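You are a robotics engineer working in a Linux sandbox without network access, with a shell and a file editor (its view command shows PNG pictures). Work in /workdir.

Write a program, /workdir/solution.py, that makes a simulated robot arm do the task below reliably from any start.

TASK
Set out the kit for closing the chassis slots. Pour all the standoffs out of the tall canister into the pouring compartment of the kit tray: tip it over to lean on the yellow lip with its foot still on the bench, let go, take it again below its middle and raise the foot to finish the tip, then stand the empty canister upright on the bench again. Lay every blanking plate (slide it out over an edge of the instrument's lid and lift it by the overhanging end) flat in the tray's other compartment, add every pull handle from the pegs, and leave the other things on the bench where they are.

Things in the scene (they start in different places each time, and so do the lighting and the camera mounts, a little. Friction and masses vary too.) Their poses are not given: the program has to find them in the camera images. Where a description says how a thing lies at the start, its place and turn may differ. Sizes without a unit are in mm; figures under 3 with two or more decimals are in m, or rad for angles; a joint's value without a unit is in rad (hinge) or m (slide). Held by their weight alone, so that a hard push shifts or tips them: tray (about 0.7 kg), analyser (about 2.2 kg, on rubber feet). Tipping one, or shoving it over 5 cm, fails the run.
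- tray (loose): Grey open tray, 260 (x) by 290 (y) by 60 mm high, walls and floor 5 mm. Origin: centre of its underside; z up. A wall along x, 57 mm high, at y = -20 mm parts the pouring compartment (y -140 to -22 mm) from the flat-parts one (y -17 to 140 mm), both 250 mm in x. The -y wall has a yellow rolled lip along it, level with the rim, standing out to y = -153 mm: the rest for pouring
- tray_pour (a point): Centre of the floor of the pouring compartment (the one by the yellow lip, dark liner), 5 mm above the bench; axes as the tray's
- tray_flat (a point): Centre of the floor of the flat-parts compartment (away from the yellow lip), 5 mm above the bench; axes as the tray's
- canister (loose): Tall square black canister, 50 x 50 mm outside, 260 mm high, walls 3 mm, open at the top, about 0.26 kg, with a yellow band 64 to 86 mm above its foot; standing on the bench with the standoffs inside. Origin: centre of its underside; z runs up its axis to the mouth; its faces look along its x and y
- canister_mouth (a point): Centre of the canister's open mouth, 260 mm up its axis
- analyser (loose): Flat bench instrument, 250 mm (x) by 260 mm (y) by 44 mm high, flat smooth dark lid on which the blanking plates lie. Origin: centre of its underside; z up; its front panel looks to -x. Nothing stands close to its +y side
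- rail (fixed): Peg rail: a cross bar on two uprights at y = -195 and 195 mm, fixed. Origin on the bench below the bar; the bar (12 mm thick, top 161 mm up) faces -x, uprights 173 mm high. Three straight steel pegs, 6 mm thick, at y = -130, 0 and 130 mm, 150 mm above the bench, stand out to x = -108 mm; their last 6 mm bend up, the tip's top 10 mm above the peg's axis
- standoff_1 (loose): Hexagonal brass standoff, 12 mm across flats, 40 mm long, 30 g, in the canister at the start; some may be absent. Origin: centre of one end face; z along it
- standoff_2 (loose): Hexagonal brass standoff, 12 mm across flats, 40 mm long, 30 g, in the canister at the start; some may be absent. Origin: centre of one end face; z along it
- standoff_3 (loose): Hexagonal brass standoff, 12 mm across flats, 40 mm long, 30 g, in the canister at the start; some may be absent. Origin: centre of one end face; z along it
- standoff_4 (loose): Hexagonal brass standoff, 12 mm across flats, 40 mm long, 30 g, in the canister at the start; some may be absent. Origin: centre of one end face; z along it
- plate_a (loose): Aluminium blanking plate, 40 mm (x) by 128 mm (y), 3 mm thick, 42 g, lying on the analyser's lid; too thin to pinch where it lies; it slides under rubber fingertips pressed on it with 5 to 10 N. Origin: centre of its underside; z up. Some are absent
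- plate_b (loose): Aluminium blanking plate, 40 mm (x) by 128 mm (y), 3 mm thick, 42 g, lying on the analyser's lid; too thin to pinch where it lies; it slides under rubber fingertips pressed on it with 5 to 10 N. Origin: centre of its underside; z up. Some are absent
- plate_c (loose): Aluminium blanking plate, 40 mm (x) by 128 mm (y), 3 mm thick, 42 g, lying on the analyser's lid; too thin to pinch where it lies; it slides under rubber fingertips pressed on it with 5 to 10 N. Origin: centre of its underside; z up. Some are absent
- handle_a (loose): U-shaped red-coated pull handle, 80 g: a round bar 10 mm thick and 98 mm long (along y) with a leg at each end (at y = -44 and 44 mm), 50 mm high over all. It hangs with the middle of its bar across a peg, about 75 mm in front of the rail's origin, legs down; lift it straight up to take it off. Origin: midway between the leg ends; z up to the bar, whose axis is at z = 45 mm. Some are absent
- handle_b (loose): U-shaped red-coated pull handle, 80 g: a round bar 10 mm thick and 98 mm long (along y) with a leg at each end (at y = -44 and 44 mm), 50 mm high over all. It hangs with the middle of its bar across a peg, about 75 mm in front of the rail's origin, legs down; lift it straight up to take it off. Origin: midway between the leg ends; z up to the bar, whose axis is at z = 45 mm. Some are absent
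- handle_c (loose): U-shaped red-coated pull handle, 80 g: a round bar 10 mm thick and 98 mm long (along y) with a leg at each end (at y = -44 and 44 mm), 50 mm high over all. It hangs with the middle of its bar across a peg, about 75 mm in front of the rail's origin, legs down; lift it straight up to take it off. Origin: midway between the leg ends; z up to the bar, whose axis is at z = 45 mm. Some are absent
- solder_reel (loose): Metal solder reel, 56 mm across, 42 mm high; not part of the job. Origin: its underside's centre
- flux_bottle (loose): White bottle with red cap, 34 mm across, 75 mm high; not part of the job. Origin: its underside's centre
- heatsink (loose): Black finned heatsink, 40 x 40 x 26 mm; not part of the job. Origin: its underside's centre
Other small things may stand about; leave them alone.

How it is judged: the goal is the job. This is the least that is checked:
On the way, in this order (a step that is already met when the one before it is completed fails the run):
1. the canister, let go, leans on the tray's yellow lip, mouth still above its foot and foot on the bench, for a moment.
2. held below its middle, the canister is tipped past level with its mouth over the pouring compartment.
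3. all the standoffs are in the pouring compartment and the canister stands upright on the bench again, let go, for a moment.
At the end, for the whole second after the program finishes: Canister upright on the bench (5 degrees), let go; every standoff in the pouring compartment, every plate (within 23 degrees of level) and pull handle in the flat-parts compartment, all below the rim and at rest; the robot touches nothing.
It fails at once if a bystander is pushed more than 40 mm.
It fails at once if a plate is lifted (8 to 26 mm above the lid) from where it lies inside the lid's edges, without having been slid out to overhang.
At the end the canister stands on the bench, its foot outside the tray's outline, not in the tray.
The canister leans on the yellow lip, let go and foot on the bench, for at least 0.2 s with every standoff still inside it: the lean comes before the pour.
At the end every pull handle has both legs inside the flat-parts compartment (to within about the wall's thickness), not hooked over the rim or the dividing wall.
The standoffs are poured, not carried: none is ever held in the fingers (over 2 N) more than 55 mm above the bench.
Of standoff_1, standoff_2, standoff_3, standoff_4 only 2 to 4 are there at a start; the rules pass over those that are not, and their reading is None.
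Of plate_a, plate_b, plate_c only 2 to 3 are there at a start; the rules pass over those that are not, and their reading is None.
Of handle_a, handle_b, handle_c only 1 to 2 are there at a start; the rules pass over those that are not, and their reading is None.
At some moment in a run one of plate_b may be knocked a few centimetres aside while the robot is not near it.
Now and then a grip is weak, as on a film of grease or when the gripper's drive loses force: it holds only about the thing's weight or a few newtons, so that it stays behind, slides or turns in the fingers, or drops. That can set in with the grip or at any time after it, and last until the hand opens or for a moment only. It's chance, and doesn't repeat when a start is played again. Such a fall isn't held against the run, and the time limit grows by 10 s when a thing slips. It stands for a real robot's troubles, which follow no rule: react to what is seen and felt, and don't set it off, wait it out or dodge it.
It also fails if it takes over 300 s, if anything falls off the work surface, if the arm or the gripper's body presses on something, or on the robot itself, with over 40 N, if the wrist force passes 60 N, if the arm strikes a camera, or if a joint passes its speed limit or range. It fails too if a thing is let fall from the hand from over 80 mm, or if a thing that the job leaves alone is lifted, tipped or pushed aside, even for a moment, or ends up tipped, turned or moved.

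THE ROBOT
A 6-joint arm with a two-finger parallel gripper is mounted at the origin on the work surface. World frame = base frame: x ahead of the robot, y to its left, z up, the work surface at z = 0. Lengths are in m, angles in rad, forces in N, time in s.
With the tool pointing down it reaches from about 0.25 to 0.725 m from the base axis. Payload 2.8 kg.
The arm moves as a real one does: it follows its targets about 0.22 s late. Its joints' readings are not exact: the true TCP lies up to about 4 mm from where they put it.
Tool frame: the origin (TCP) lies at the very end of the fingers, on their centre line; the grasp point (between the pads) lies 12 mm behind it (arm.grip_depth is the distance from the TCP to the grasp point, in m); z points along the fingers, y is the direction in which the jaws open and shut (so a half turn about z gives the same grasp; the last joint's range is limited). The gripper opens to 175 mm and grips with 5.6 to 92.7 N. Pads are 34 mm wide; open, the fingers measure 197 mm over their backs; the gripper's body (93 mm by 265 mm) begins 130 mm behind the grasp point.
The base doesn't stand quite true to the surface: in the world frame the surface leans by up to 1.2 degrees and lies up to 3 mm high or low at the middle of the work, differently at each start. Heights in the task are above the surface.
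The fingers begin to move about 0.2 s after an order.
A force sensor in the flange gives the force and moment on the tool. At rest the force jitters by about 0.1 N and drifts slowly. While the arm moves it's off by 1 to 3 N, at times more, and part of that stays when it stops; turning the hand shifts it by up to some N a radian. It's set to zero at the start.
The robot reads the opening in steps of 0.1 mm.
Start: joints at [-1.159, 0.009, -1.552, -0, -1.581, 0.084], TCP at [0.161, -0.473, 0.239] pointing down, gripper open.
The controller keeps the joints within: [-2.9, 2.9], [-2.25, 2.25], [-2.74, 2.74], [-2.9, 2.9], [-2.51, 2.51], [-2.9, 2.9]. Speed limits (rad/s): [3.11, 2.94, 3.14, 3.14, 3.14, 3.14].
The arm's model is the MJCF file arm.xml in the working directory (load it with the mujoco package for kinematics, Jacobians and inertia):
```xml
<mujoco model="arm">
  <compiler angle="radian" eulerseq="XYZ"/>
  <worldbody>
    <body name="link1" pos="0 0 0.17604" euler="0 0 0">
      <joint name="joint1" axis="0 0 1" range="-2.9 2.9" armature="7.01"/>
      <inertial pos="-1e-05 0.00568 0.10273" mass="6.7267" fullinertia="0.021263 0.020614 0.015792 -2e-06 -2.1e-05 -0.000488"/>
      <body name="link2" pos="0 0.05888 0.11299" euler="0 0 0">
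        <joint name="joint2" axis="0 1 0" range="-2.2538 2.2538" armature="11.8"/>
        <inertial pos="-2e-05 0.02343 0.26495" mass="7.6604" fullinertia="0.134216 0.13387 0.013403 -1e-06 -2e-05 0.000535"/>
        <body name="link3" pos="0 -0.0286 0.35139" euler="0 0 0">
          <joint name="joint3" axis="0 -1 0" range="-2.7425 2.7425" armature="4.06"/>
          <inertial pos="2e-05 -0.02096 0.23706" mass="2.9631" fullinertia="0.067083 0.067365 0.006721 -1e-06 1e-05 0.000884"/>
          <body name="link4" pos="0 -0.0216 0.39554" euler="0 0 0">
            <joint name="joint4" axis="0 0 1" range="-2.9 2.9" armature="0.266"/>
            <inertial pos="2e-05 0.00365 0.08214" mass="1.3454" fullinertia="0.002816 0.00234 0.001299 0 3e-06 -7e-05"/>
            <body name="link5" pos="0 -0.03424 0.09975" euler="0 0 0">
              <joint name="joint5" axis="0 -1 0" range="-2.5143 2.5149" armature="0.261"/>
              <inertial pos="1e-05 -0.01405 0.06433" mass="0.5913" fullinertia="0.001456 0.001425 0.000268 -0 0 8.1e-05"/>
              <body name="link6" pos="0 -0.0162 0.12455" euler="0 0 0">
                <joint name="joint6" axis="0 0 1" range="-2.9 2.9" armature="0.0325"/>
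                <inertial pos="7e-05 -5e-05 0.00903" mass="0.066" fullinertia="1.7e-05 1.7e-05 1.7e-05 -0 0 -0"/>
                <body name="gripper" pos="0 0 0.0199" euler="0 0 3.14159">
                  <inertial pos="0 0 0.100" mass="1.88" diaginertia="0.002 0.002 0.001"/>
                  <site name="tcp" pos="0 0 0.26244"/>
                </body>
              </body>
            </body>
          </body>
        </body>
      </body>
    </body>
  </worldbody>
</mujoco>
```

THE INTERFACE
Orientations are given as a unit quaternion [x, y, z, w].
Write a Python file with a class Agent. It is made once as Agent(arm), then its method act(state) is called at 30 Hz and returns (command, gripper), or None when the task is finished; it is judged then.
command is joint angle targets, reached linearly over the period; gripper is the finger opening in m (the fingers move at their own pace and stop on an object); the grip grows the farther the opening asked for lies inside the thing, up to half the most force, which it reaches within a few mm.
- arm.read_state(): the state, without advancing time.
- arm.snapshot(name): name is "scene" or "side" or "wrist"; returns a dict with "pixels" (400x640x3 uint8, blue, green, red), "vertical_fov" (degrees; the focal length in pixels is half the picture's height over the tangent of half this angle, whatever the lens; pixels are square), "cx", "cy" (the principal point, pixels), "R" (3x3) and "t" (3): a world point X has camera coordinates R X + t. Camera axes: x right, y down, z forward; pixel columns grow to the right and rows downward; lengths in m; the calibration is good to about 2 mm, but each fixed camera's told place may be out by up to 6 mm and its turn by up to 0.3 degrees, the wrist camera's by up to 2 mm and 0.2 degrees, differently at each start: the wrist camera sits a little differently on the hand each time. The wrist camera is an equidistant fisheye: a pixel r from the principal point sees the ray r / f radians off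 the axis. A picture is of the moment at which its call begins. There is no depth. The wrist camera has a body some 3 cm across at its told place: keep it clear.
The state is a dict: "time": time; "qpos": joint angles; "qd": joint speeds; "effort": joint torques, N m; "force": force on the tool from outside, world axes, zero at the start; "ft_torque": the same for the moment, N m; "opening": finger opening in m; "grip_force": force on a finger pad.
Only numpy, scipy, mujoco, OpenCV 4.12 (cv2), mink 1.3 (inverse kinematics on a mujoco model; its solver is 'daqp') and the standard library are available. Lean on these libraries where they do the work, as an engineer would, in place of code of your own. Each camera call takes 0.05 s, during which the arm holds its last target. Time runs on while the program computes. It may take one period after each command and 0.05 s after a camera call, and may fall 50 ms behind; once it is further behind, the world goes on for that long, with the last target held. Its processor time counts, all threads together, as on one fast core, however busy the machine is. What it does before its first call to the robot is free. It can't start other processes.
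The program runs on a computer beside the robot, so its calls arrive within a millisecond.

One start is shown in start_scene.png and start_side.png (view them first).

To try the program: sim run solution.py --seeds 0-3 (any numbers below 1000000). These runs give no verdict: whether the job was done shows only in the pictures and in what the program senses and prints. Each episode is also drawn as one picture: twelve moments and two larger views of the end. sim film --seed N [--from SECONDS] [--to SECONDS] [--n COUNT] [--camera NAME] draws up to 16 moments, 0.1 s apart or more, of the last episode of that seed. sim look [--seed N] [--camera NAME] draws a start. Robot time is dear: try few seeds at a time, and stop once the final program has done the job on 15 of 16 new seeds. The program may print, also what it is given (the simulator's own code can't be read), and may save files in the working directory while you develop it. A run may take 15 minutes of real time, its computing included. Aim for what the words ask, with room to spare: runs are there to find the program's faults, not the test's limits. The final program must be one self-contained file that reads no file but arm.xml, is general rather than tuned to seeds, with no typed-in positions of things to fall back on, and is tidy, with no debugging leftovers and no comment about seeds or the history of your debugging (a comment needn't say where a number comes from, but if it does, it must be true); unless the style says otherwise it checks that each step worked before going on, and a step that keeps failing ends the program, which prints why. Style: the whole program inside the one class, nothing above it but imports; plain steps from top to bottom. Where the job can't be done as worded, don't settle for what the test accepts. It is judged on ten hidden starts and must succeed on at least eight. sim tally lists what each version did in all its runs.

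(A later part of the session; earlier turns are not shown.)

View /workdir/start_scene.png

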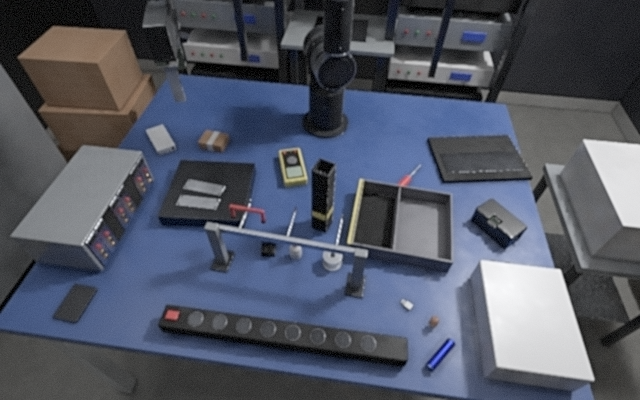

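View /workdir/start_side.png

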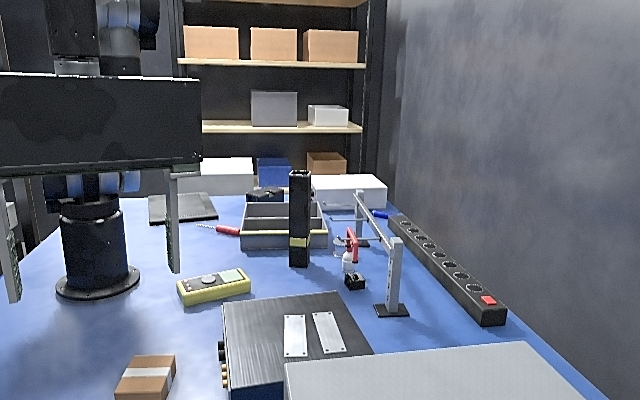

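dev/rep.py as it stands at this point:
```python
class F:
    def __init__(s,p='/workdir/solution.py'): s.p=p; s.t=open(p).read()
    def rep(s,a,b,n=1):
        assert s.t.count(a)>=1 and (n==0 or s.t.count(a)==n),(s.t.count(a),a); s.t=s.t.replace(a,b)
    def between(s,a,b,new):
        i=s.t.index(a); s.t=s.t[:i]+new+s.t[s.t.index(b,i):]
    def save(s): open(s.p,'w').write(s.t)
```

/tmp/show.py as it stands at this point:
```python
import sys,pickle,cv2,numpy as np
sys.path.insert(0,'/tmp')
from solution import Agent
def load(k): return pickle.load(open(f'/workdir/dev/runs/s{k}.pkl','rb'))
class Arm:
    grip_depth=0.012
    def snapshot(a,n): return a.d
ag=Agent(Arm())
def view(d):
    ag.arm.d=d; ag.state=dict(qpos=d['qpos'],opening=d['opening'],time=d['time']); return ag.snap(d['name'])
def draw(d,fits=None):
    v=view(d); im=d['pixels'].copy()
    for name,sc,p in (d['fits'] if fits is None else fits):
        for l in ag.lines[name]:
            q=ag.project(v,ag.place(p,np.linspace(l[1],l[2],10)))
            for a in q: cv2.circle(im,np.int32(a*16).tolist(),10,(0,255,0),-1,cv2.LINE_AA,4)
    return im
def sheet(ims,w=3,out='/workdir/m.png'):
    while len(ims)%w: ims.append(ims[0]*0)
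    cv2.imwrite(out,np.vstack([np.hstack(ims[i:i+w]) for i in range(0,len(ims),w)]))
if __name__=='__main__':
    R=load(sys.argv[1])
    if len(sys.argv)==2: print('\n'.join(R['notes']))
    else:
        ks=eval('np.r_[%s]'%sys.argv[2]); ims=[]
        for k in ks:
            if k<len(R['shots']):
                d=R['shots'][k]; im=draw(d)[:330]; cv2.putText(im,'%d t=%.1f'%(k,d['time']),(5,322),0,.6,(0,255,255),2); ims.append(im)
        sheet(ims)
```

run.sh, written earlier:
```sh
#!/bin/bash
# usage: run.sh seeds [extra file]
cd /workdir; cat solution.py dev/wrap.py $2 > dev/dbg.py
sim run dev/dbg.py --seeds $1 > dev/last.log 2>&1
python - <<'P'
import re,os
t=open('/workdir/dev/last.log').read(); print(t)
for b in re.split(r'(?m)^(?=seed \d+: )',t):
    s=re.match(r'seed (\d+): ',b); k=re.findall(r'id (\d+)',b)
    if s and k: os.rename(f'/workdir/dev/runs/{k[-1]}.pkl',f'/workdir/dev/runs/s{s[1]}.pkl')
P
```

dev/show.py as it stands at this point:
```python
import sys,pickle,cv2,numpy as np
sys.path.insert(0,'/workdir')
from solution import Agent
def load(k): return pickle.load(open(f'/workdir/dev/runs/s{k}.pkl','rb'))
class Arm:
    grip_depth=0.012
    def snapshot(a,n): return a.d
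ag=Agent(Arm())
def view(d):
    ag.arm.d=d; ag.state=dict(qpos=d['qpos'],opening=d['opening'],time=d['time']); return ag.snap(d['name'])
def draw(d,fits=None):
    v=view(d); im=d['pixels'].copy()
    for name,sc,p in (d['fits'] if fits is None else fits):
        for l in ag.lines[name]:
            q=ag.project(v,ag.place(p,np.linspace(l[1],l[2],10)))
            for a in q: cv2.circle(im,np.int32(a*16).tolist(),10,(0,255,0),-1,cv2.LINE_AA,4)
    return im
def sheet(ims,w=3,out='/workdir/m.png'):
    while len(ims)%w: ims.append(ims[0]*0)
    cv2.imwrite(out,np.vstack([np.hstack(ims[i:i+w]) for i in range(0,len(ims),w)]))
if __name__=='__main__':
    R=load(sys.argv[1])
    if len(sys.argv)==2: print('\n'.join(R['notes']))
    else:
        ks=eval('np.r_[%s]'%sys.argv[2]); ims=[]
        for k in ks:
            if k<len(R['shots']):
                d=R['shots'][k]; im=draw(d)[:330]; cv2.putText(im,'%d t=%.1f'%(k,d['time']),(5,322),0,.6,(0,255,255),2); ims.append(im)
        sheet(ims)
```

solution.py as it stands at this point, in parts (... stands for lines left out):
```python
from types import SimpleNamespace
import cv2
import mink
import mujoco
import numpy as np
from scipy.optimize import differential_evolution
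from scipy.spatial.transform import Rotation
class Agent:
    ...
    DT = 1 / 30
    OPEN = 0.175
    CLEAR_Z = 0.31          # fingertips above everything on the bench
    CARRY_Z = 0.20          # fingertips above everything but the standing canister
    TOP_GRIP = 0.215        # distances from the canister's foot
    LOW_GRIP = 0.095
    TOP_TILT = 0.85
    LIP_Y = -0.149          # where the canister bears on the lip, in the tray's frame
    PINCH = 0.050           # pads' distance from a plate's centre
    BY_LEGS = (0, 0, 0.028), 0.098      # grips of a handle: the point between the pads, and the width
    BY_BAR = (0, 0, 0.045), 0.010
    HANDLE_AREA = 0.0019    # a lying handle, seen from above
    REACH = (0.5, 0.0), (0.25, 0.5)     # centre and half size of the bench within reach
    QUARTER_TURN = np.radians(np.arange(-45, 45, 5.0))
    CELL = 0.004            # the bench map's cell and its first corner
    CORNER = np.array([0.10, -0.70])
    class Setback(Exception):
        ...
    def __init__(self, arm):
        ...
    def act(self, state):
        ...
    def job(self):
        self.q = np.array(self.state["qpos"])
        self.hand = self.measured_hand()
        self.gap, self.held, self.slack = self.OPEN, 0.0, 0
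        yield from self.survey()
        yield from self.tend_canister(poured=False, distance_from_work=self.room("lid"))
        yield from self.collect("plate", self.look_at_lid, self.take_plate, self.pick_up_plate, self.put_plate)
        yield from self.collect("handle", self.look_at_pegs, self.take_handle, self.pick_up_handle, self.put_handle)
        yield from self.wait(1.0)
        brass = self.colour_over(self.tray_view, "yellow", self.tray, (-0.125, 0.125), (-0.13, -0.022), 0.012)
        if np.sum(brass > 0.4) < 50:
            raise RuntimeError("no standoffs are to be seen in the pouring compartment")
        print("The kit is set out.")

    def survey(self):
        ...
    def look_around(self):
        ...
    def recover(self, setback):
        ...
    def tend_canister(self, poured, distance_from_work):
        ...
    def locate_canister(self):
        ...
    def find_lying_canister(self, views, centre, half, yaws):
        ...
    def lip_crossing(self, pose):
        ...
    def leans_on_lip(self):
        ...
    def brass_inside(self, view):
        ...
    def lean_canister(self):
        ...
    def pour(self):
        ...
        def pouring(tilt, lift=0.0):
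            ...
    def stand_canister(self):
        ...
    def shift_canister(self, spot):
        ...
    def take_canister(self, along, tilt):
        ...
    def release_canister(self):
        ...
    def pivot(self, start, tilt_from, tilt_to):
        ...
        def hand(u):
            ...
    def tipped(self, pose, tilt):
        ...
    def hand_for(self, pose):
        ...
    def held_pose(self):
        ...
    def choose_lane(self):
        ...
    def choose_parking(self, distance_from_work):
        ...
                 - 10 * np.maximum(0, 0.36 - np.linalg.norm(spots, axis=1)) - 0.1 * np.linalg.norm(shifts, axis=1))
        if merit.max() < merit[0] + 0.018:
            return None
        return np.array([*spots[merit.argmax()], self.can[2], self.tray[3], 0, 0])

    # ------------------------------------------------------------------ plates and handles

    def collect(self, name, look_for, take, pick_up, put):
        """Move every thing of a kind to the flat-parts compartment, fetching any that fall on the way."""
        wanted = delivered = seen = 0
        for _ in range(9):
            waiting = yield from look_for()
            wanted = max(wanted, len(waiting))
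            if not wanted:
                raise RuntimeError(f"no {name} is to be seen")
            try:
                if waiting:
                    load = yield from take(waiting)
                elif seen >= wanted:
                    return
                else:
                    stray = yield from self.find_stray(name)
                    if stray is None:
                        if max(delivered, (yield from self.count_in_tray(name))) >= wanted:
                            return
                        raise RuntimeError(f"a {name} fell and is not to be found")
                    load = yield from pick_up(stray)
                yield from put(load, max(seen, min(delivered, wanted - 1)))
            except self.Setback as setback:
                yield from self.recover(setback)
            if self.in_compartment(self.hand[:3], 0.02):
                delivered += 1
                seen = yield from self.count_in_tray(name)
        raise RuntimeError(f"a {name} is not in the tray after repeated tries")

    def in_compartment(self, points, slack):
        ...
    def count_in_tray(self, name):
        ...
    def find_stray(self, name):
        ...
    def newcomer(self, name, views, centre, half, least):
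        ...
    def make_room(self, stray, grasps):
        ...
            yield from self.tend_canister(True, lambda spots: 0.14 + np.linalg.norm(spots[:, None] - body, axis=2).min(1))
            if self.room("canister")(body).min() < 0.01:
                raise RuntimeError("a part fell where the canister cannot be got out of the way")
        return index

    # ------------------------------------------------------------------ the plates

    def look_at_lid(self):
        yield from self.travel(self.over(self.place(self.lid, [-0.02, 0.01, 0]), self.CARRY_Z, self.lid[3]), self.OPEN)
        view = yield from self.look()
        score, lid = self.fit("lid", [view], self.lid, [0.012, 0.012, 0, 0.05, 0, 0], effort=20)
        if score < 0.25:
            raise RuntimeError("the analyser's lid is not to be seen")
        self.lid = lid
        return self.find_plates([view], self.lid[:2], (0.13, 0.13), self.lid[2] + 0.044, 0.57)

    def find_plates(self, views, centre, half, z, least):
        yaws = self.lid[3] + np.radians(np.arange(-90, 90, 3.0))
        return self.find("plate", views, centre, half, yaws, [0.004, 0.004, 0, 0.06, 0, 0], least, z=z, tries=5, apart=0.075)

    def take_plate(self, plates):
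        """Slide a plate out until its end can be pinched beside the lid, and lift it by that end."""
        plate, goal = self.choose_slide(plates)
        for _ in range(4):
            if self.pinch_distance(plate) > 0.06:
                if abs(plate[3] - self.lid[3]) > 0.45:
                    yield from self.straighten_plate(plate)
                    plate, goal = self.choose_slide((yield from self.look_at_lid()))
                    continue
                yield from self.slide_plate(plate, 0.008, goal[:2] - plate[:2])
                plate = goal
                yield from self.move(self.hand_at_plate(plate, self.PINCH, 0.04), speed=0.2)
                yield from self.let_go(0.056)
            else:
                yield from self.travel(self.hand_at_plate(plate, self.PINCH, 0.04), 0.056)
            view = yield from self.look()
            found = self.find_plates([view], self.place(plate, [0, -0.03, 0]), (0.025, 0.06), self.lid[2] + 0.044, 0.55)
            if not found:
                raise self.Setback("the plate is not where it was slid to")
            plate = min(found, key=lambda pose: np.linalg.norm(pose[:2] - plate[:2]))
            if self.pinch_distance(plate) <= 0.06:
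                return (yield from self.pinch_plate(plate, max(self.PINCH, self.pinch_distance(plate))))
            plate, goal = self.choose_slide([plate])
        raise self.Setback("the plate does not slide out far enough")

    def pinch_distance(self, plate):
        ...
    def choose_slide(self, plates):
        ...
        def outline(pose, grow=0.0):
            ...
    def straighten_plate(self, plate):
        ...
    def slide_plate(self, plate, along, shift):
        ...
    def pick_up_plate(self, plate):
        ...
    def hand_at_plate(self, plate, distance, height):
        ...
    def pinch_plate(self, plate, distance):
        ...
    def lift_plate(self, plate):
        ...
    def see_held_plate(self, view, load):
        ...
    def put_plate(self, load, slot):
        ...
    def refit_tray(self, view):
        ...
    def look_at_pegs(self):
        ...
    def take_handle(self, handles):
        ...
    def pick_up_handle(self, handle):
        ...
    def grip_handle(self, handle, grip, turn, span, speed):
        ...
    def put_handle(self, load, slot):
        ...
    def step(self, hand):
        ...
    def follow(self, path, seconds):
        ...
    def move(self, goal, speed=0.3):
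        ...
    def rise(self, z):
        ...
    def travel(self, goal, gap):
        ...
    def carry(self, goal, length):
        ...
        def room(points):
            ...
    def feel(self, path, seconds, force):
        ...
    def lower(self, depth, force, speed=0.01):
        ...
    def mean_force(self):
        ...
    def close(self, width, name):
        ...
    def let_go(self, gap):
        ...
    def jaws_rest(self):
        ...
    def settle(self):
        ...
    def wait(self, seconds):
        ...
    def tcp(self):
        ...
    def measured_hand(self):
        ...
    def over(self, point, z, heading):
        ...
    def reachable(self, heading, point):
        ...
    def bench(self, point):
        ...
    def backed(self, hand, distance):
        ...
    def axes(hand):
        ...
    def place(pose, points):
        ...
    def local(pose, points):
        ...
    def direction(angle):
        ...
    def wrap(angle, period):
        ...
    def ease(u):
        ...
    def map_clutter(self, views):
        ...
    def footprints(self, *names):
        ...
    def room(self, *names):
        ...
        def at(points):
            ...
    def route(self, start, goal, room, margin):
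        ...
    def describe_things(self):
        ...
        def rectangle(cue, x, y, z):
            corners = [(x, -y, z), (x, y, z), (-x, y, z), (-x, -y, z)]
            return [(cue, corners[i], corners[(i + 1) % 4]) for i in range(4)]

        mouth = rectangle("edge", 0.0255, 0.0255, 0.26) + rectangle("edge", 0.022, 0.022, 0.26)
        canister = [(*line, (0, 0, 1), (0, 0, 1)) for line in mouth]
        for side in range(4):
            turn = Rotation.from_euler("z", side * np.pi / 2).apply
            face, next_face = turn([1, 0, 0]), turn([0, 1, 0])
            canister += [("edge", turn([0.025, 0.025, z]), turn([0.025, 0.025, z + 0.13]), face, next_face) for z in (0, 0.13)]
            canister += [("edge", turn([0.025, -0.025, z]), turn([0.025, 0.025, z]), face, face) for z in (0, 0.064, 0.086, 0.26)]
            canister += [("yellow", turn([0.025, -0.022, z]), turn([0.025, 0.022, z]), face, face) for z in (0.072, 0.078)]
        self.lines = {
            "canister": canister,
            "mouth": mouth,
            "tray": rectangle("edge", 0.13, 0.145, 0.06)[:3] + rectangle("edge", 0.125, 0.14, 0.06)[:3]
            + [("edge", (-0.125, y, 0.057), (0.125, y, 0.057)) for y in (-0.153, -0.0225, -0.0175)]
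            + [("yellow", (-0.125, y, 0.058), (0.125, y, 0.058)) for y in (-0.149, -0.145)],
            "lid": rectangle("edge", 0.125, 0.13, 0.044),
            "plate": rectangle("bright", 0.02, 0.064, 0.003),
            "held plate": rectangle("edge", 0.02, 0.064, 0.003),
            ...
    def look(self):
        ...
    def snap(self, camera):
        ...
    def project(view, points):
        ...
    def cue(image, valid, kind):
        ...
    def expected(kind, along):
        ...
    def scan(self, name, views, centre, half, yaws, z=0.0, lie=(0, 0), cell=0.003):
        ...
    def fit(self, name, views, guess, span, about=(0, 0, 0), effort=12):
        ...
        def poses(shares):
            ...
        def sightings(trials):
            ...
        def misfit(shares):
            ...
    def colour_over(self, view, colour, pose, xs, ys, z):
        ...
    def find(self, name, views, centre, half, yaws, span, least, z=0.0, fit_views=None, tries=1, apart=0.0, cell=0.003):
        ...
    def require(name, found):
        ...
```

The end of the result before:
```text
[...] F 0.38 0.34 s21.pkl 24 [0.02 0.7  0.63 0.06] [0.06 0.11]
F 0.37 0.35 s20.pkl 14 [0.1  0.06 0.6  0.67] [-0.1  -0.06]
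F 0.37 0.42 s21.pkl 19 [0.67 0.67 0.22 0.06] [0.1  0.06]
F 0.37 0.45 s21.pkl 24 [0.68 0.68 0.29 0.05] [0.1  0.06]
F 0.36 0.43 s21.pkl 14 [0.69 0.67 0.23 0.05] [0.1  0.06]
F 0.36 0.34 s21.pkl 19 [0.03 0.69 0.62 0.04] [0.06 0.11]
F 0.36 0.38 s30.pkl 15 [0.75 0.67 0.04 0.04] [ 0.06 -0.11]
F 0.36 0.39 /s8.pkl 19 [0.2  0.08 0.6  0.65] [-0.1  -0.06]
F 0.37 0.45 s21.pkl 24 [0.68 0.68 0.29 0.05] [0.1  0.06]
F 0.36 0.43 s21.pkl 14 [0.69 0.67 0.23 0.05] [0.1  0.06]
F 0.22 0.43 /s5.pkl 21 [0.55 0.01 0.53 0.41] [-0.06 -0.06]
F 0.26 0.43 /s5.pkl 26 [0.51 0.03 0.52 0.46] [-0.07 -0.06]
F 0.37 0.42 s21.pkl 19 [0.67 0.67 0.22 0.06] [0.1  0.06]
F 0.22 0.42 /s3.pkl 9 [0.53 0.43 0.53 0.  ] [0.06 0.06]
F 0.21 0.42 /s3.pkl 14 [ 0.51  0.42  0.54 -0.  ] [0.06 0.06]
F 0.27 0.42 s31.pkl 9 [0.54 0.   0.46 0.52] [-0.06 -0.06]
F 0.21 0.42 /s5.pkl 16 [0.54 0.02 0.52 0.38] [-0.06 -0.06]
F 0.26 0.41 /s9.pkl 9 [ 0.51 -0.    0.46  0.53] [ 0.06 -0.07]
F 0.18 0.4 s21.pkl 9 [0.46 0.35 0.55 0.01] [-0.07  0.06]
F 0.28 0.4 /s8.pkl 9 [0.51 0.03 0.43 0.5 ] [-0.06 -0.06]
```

```bash
cd /workdir; cat > /tmp/e.py <<'P'
import sys; sys.path.insert(0,'dev')
from rep import F
f=F()
f.between('''    def look_at_lid(self):''','''    def take_plate(''','''    def look_at_lid(self):
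        """The plates on the lid. It counts as bare only when it looks so from two places, since glare may hide a plate."""
        for viewpoint in ([-0.02, 0.01, 0], [0.03, 0.08, 0]):
            yield from self.travel(self.over(self.place(self.lid, viewpoint), self.CARRY_Z, self.lid[3]), self.OPEN)
            view = yield from self.look()
            score, lid = self.fit("lid", [view], self.lid, [0.012, 0.012, 0, 0.05, 0, 0], effort=20)
            if score < 0.25:
                raise RuntimeError("the analyser's lid is not to be seen")
            self.lid = lid
            if plates := self.find_plates([view], self.lid[:2], (0.13, 0.13), self.lid[2] + 0.044, 0.54):
                return plates
        return []

    def find_plates(self, views, centre, half, z, least):
        """Plates known by their whole outline, or by their two ends: plates that touch show no edge between them."""
        yaws = self.lid[3] + np.radians(np.arange(-90, 90, 3.0))
        found = self.find("plate", views, centre, half, yaws, [0.004, 0.004, 0, 0.06, 0, 0], 0.42, z=z, tries=7, apart=0.075)
        return [pose for pose in found
                if any(self.fit(name, views, pose, [0, 0.001, 0, 0, 0, 0])[0] > least for name in ("plate", "plate ends"))]

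''')
f.rep('self.lid[2] + 0.044, 0.55)','self.lid[2] + 0.044, 0.54)')
f.rep('''            "held plate":''','''            "plate ends": rectangle("bright", 0.02, 0.064, 0.003)[1::2],
            "held plate":''')
f.rep('''collect("plate", self.look_at_lid''','''collect("plate", 2, self.look_at_lid''')
f.rep('''collect("handle", self.look_at_pegs''','''collect("handle", 1, self.look_at_pegs''')
f.rep('''    def collect(self, name, look_for, take, pick_up, put):''','''    def collect(self, name, fewest, look_for, take, pick_up, put):''')
f.rep('''        wanted = delivered = seen = 0
''','''        wanted, delivered, seen = fewest, 0, 0
''')
f.rep('''            wanted = max(wanted, len(waiting))
            if not wanted:
                raise RuntimeError(f"no {name} is to be seen")
''','''            wanted = max(wanted, len(waiting) + min(delivered, seen))
''')
f.rep('''f"a {name} fell and is not to be found"''','''f"a {name} is missing and is not to be found"''')
f.save()
P
python /tmp/e.py
cat > dev/ends2.py <<'P'
import sys,glob,time; sys.path.insert(0,'/workdir/dev')
from show import *
for f in sorted(glob.glob('/workdir/dev/runs/s[0-9]*.pkl')):
    R=pickle.load(open(f,'rb')); o=[]
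    for i,s in enumerate(R['shots']):
        if s['time']>20 and any(x[0]=='lid' for x in s['fits']):
            v=view(s); ag.lid=[x for x in s['fits'] if x[0]=='lid'][0][2]
            t=time.process_time(); n=len(ag.find_plates([v],ag.lid[:2],(.13,.13),ag.lid[2]+.044,.54))
            o.append((sum(x[0]=='plate' and x[1]>.57 for x in s['fits']),n))
    print(f[-7:],o,'%.2f'%(time.process_time()-t))
P
python dev/ends2.py; python dev/show.py 21 | grep "fit lid"; python dev/show.py 30 | grep "fit lid"
```

```text
/s1.pkl [(np.int64(2), 2), (np.int64(1), 1), (np.int64(0), 0), (np.int64(0), 0)] 0.65
s10.pkl [(np.int64(2), 2), (np.int64(1), 1), (np.int64(1), 1), (np.int64(0), 0), (np.int64(0), 0)] 0.75
s11.pkl [(np.int64(3), 3), (np.int64(2), 2), (np.int64(1), 1), (np.int64(0), 0)] 0.86
s12.pkl [(np.int64(3), 3), (np.int64(2), 2), (np.int64(1), 1), (np.int64(0), 0)] 0.67
/s2.pkl [(np.int64(2), 2), (np.int64(1), 1), (np.int64(0), 0)] 0.75
s20.pkl [(np.int64(3), 3), (np.int64(2), 2), (np.int64(1), 1), (np.int64(0), 0)] 0.73
s21.pkl [(np.int64(3), 3), (np.int64(2), 2), (np.int64(1), 1), (np.int64(0), 0)] 0.78
/s3.pkl [(np.int64(2), 2), (np.int64(1), 1), (np.int64(0), 0)] 0.77
s30.pkl [(np.int64(2), 2), (np.int64(2), 2), (np.int64(1), 1), (np.int64(0), 0)] 0.72
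s31.pkl [(np.int64(2), 2), (np.int64(2), 2), (np.int64(2), 2), (np.int64(1), 1), (np.int64(1), 1), (np.int64(0), 0)] 0.72
/s4.pkl [(np.int64(2), 2), (np.int64(1), 1), (np.int64(0), 0)] 0.76
/s5.pkl [(np.int64(3), 3), (np.int64(2), 2), (np.int64(1), 1), (0, 0)] 0.76
/s6.pkl [(np.int64(3), 3), (np.int64(3), 3), (np.int64(2), 2), (np.int64(1), 1), (np.int64(0), 0)] 0.70
/s7.pkl [(np.int64(3), 3), (np.int64(2), 2), (np.int64(1), 1), (np.int64(0), 0), (np.int64(0), 0)] 0.75
/s8.pkl [(np.int64(2), 2), (np.int64(1), 1), (np.int64(0), 0)] 0.74
/s9.pkl [(np.int64(3), 3), (np.int64(2), 2), (np.int64(1), 1), (np.int64(0), 0)] 0.66
   5.2   fit lid [1, 2] 0.52 [ 0.4961 -0.3041  0.0109  0.0724  0.      0.    ] d [-3  5  0  3  0  0]
  65.3   fit lid [9] 0.57 [ 0.4962 -0.3056  0.0109  0.0712  0.      0.    ] d [ 0 -2  0 -1  0  0]
  93.7   fit lid [14] 0.57 [ 0.4958 -0.3049  0.0098  0.0677  0.      0.    ] d [ 0  1  0 -4  0  0]
 123.8   fit lid [19] 0.58 [ 0.4952 -0.3045  0.0091  0.0651  0.      0.    ] d [-1  0  0 -3  0  0]
 153.9   fit lid [24] 0.59 [ 0.497  -0.3043  0.0077  0.0657  0.      0.    ] d [2 0 0 1 0 0]
   5.2   fit lid [1, 2] 0.57 [ 0.4799 -0.3338  0.0019 -0.0689  0.      0.    ] d [-2  1  0  1  0  0]
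  64.9   fit lid [9] 0.62 [ 0.4809 -0.3352  0.0019 -0.0564  0.      0.    ] d [ 1 -1  0 12  0  0]
  72.8   fit lid [10] 0.62 [ 0.4817 -0.3334  0.0038 -0.0535  0.      0.    ] d [1 2 0 3 0 0]
 102.3   fit lid [15] 0.63 [ 0.4812 -0.3334  0.0039 -0.0559  0.      0.    ] d [-1  0  0 -2  0  0]
 131.7   fit lid [20] 0.65 [ 0.4816 -0.3335  0.0049 -0.0538  0.      0.    ] d [0 0 0 2 0 0]
```

```bash
cd /workdir; sed -i 's/(\[-0.02, 0.01, 0\], \[0.03, 0.08, 0\])/([-0.02, 0.01, 0], [0.06, 0.02, 0])/' solution.py; grep -n "viewpoint in" solution.py; md5sum solution.py; sim run solution.py --seeds 102,104-106
```

```text
438:        for viewpoint in ([-0.02, 0.01, 0], [0.06, 0.02, 0]):
62a9ac426dae9f0c2d5335b65bdd6d2c  solution.py
seed 102: ran (205.32 s, 4.82 s of it while the program computed)
  peaks (forces smoothed over 0.04 s; joint_speed as a share of its limit): {'wrist_N': 19.39, 'joint_speed': 0.73}
  printed:
    80 s: the load slipped out of the fingers
    The kit is set out.
seed 104: ran (157.07 s, 4.01 s of it while the program computed)
  peaks (forces smoothed over 0.04 s; joint_speed as a share of its limit): {'wrist_N': 17.13, 'joint_speed': 0.73}
  printed:
    78 s: the load slipped out of the fingers
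    The kit is set out.
seed 105: ran (186.57 s, 4.73 s of it while the program computed)
  peaks (forces smoothed over 0.04 s; joint_speed as a share of its limit): {'wrist_N': 15.71, 'joint_speed': 0.73}
  printed:
    The kit is set out.
seed 106: ran (150.54 s, 4.26 s of it while the program computed)
  peaks (forces smoothed over 0.04 s; joint_speed as a share of its limit): {'wrist_N': 24.62, 'joint_speed': 0.73}
  printed:
    The kit is set out.
seed 102 drawn, picture: /workdir/pics/film_46_102.png
seed 104 drawn, picture: /workdir/pics/film_46_104.png
seed 105 drawn, picture: /workdir/pics/film_46_105.png
seed 106 drawn, picture: /workdir/pics/film_46_106.png
4 run
```

View /workdir/pics/film_46_102.png

View /workdir/pics/film_46_104.png

View /workdir/pics/film_46_105.png

View /workdir/pics/film_46_106.png

```bash
cd /workdir; sim tally | tail -2
```

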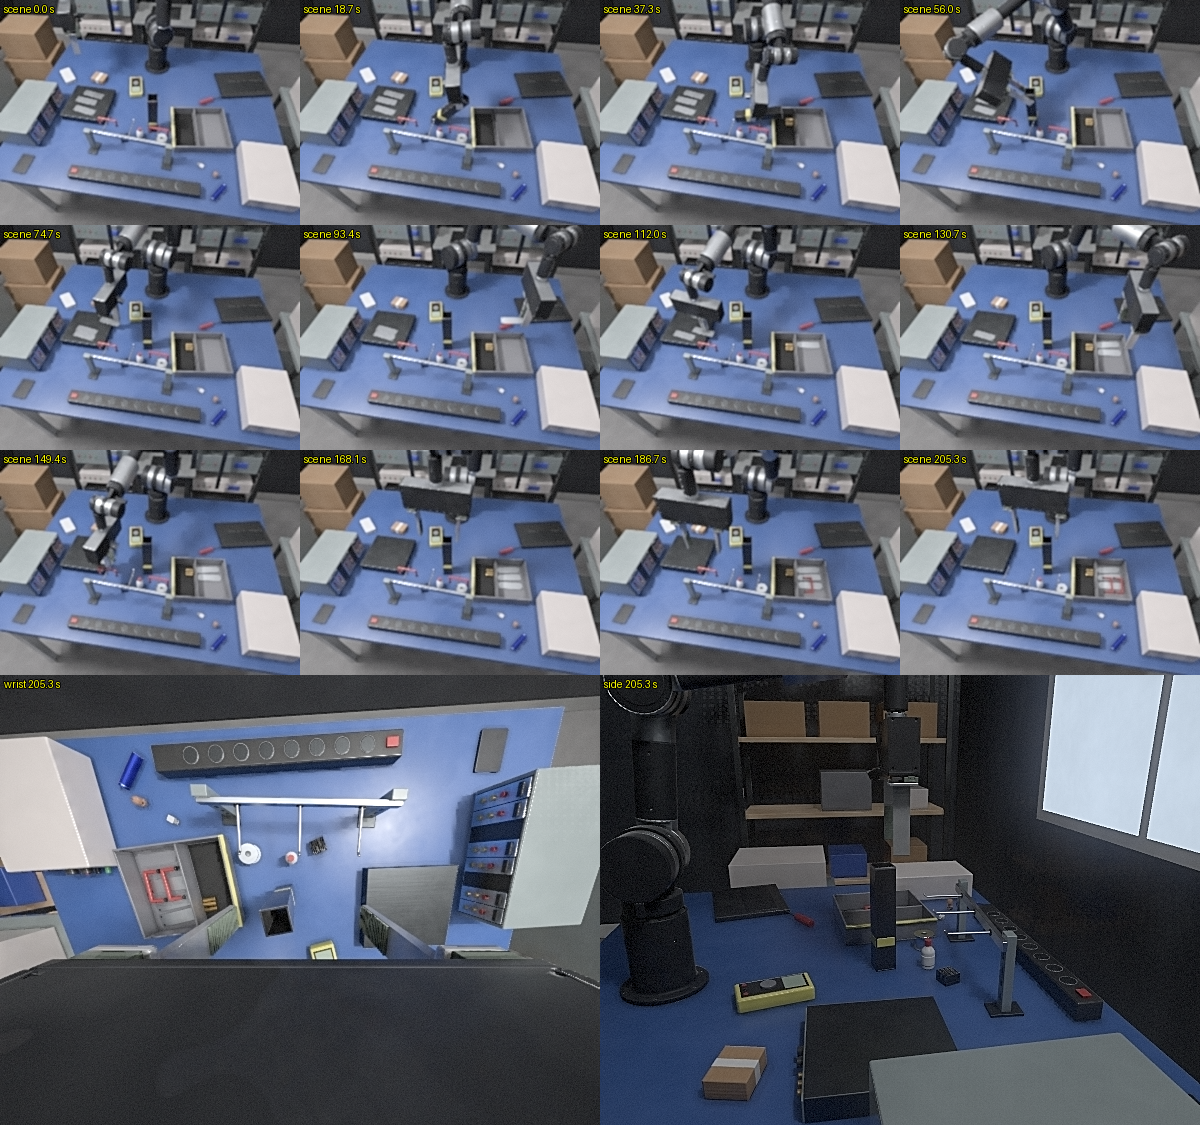

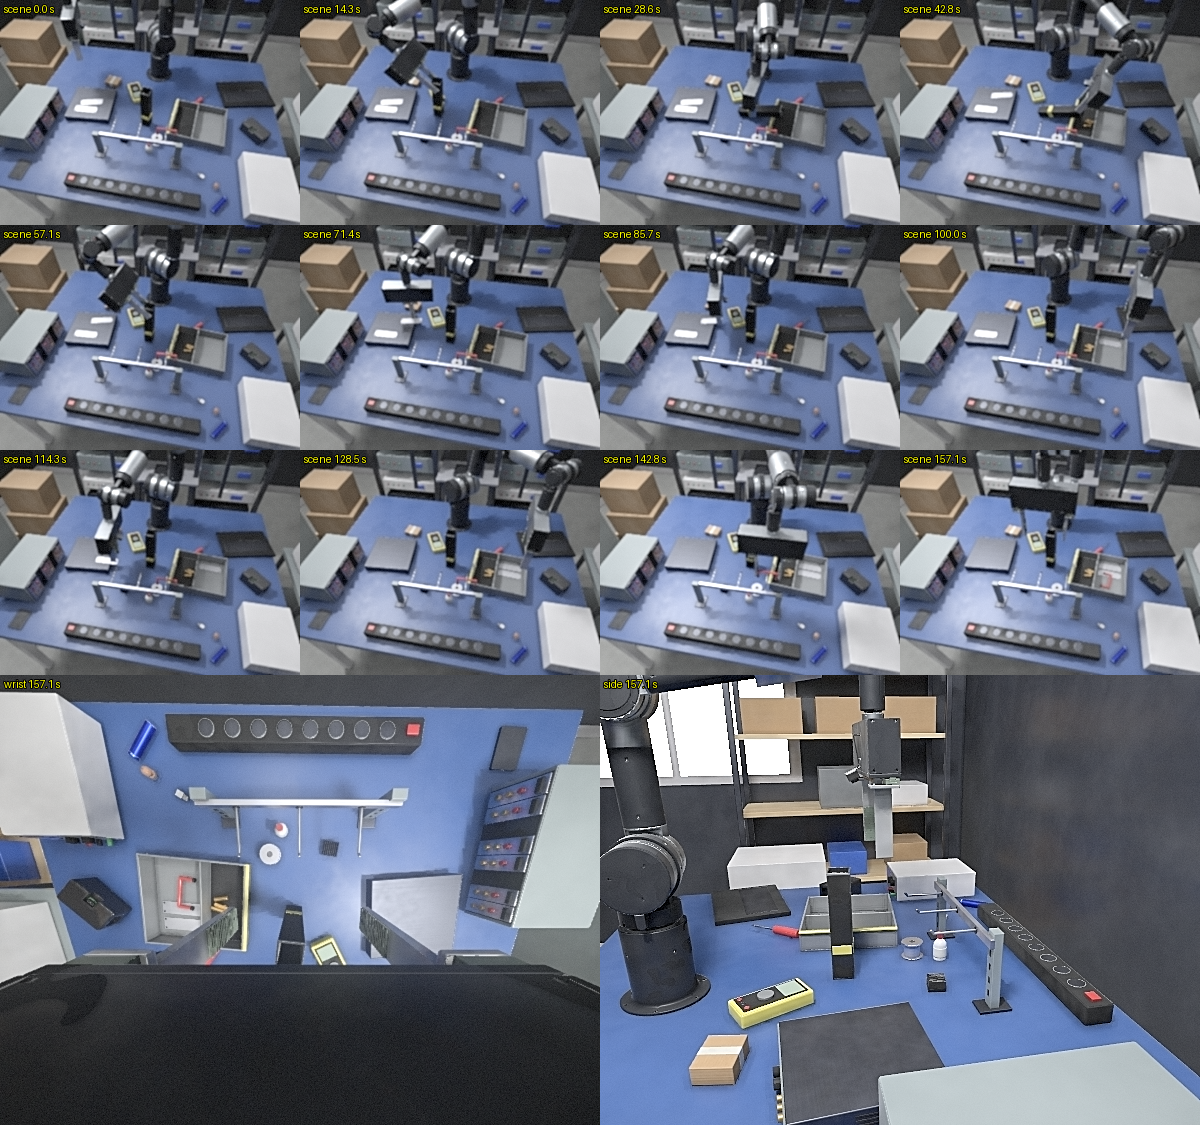

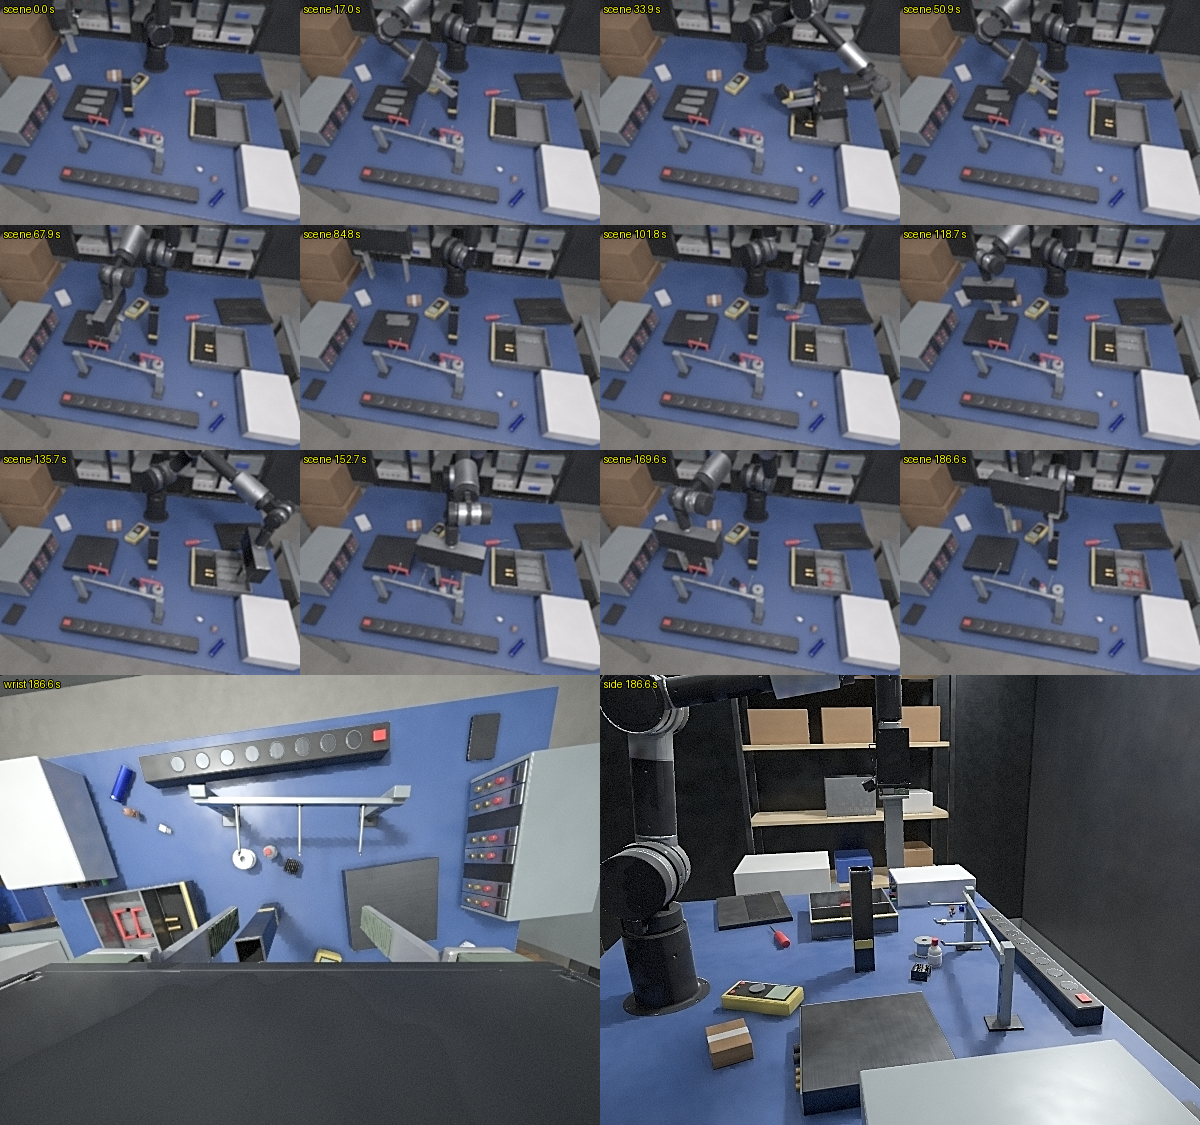

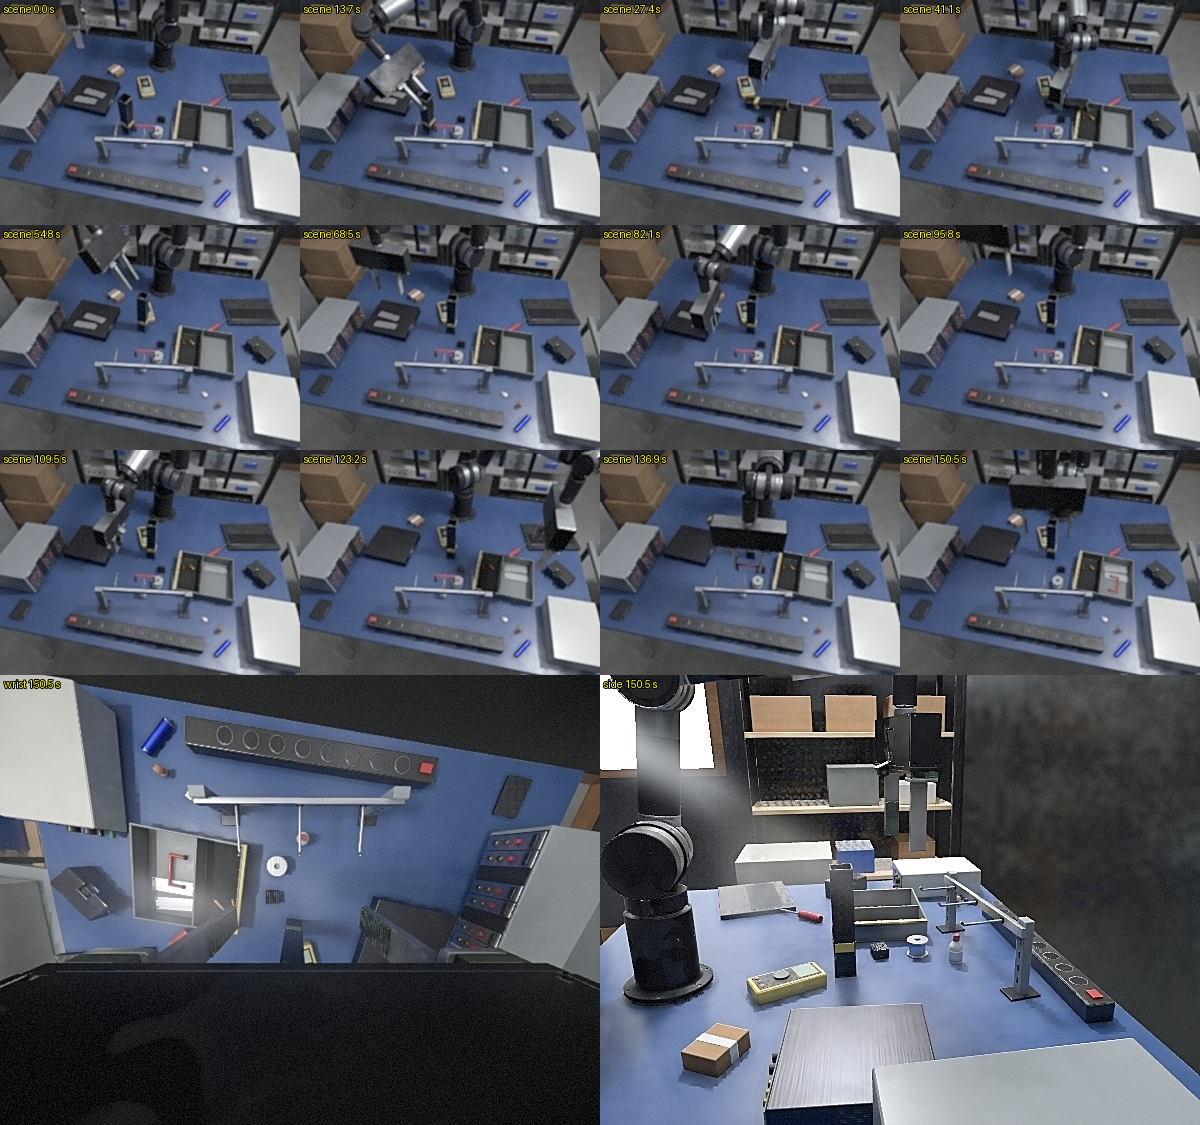

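```text
version 12, solution.py: 4 runs, on seeds 100-103; peak wrist force 24 N, highest fall 38 mm, largest shift of a thing to be left alone 0 mm
version 13, solution.py as it stands: 4 runs, on seeds 102,104-106; peak wrist force 25 N, highest fall 42 mm, largest shift of a thing to be left alone 0 mm
```

```bash
cd /workdir; cat > dev/x_peak.py <<'P'
_Dbg=Agent
class Agent(_Dbg):
    def act(s,st):
        r=super().act(st)
        if np.linalg.norm(st['force'])>20 and not hasattr(s,'tp'): s.tp=st['time']; print('peak at',s.tp,st['force'])
        if r is not None and st['time']>getattr(s,'tp',1e9)+3: s.save(); return None
        return r
P
dev/run.sh 106 dev/x_peak.py; python dev/show.py 106 | tail -12; cat dev/plot.py
```

```text
seed 106: ran (153.02 s, 4.87 s of it while the program computed)
  peaks (forces smoothed over 0.04 s; joint_speed as a share of its limit): {'wrist_N': 15.58, 'joint_speed': 0.73}
  printed:
    The kit is set out.
    id 16351 wall 407 snap 17 n 27
seed 106 drawn, picture: /workdir/pics/film_47_106.png
1 run

 138.1 < close None hand [0.646  0.0072 0.1366 0.1254 0.    ] open 0.0970 grip 46.3
 138.9 < take_handle (((0, 0, 0.028), 0.098), True) hand [0.646  0.0072 0.2216 0.1254 0.    ] open 0.0970 grip 46.3
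 138.9 > put_handle
 144.5 < feel True hand [ 0.5272  0.3261  0.0339 -1.6132  0.33  ] open 0.0970 grip 46.3
 146.2 > count_in_tray
 147.6 area red 23 1696
 147.6 < count_in_tray 1 hand [ 0.4901  0.3957  0.2    -1.6132  0.    ] open 0.1750 grip 0.0
 147.6 > look_at_pegs
 150.5   fit handle [24] 0.01 [ 0.6009  0.1156  0.1171  0.6019  0.     -0.119 ] d [  -4   -3   -4   79    0 -119]
 150.5   fit handle [24] 0.03 [ 0.6549 -0.0082  0.1222  0.394   0.      0.1102] d [ -2  -7   2 -79   0 110]
 150.5   fit handle [24] -0.00 [ 0.6378 -0.1013  0.1182 -0.3611  0.      0.0828] d [ 1  2 -3 16  0 83]
 150.5 < look_at_pegs [] hand [ 0.5319 -0.0076  0.31    0.1226  0.    ] open 0.1750 grip 0.0
import sys,pickle,cv2,numpy as np
L=pickle.load(open(f'/workdir/dev/runs/s{sys.argv[1]}.pkl','rb'))['log']
cols=[]
for w in sys.argv[2:]:
    a,b=map(float,w.split(':')); S=L[(L[:,0]>=a)&(L[:,0]<=b)]; W=1900//len(sys.argv[2:]); rows=[]
    for name,Y in (('F xyz(rgb)',S[:,11:14]),('M',S[:,14:17]),('z cmd/meas mm',S[:,[3,8]]*1e3),('y cmd/meas',S[:,[2,7]]*1e3),('open,grip',S[:,17:19]*[1e3,1])):
        im=np.full((210,W,3),255,np.uint8); lo,hi=Y.min()-1e-3,Y.max()+1e-3
        for u in np.linspace(0,1,5):
            y=int(195-u*180); cv2.line(im,(0,y),(W,y),(220,)*3); cv2.putText(im,'%.2f'%(lo+u*(hi-lo)),(0,y),0,.4,(0,0,0))
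        for t in np.arange(np.ceil(a),b,max(1,int((b-a)/12))):
            x=int(45+(t-a)/(b-a)*(W-50)); cv2.line(im,(x,0),(x,210),(220,)*3); cv2.putText(im,'%d'%t,(x,208),0,.4,(0,0,0))
        for j in range(Y.shape[1]):
            cv2.polylines(im,[np.int32(np.c_[45+(S[:,0]-a)/(b-a)*(W-50),195-(Y[:,j]-lo)/(hi-lo)*180])],False,[(0,0,255),(0,160,0),(255,0,0)][j],1,cv2.LINE_AA)
        cv2.putText(im,name,(60,12),0,.45,(0,0,0)); rows.append(im)
    cols.append(np.vstack(rows))
cv2.imwrite('/workdir/p.png',np.hstack(cols))
```

```bash
cd /workdir; python dev/plot.py 106 8:70 70:150; sim film --seed 100 --from 18 --to 50 --n 16 --camera side
```

View /workdir/p.png

```text
picture: /workdir/pics/part_4_100.png
```

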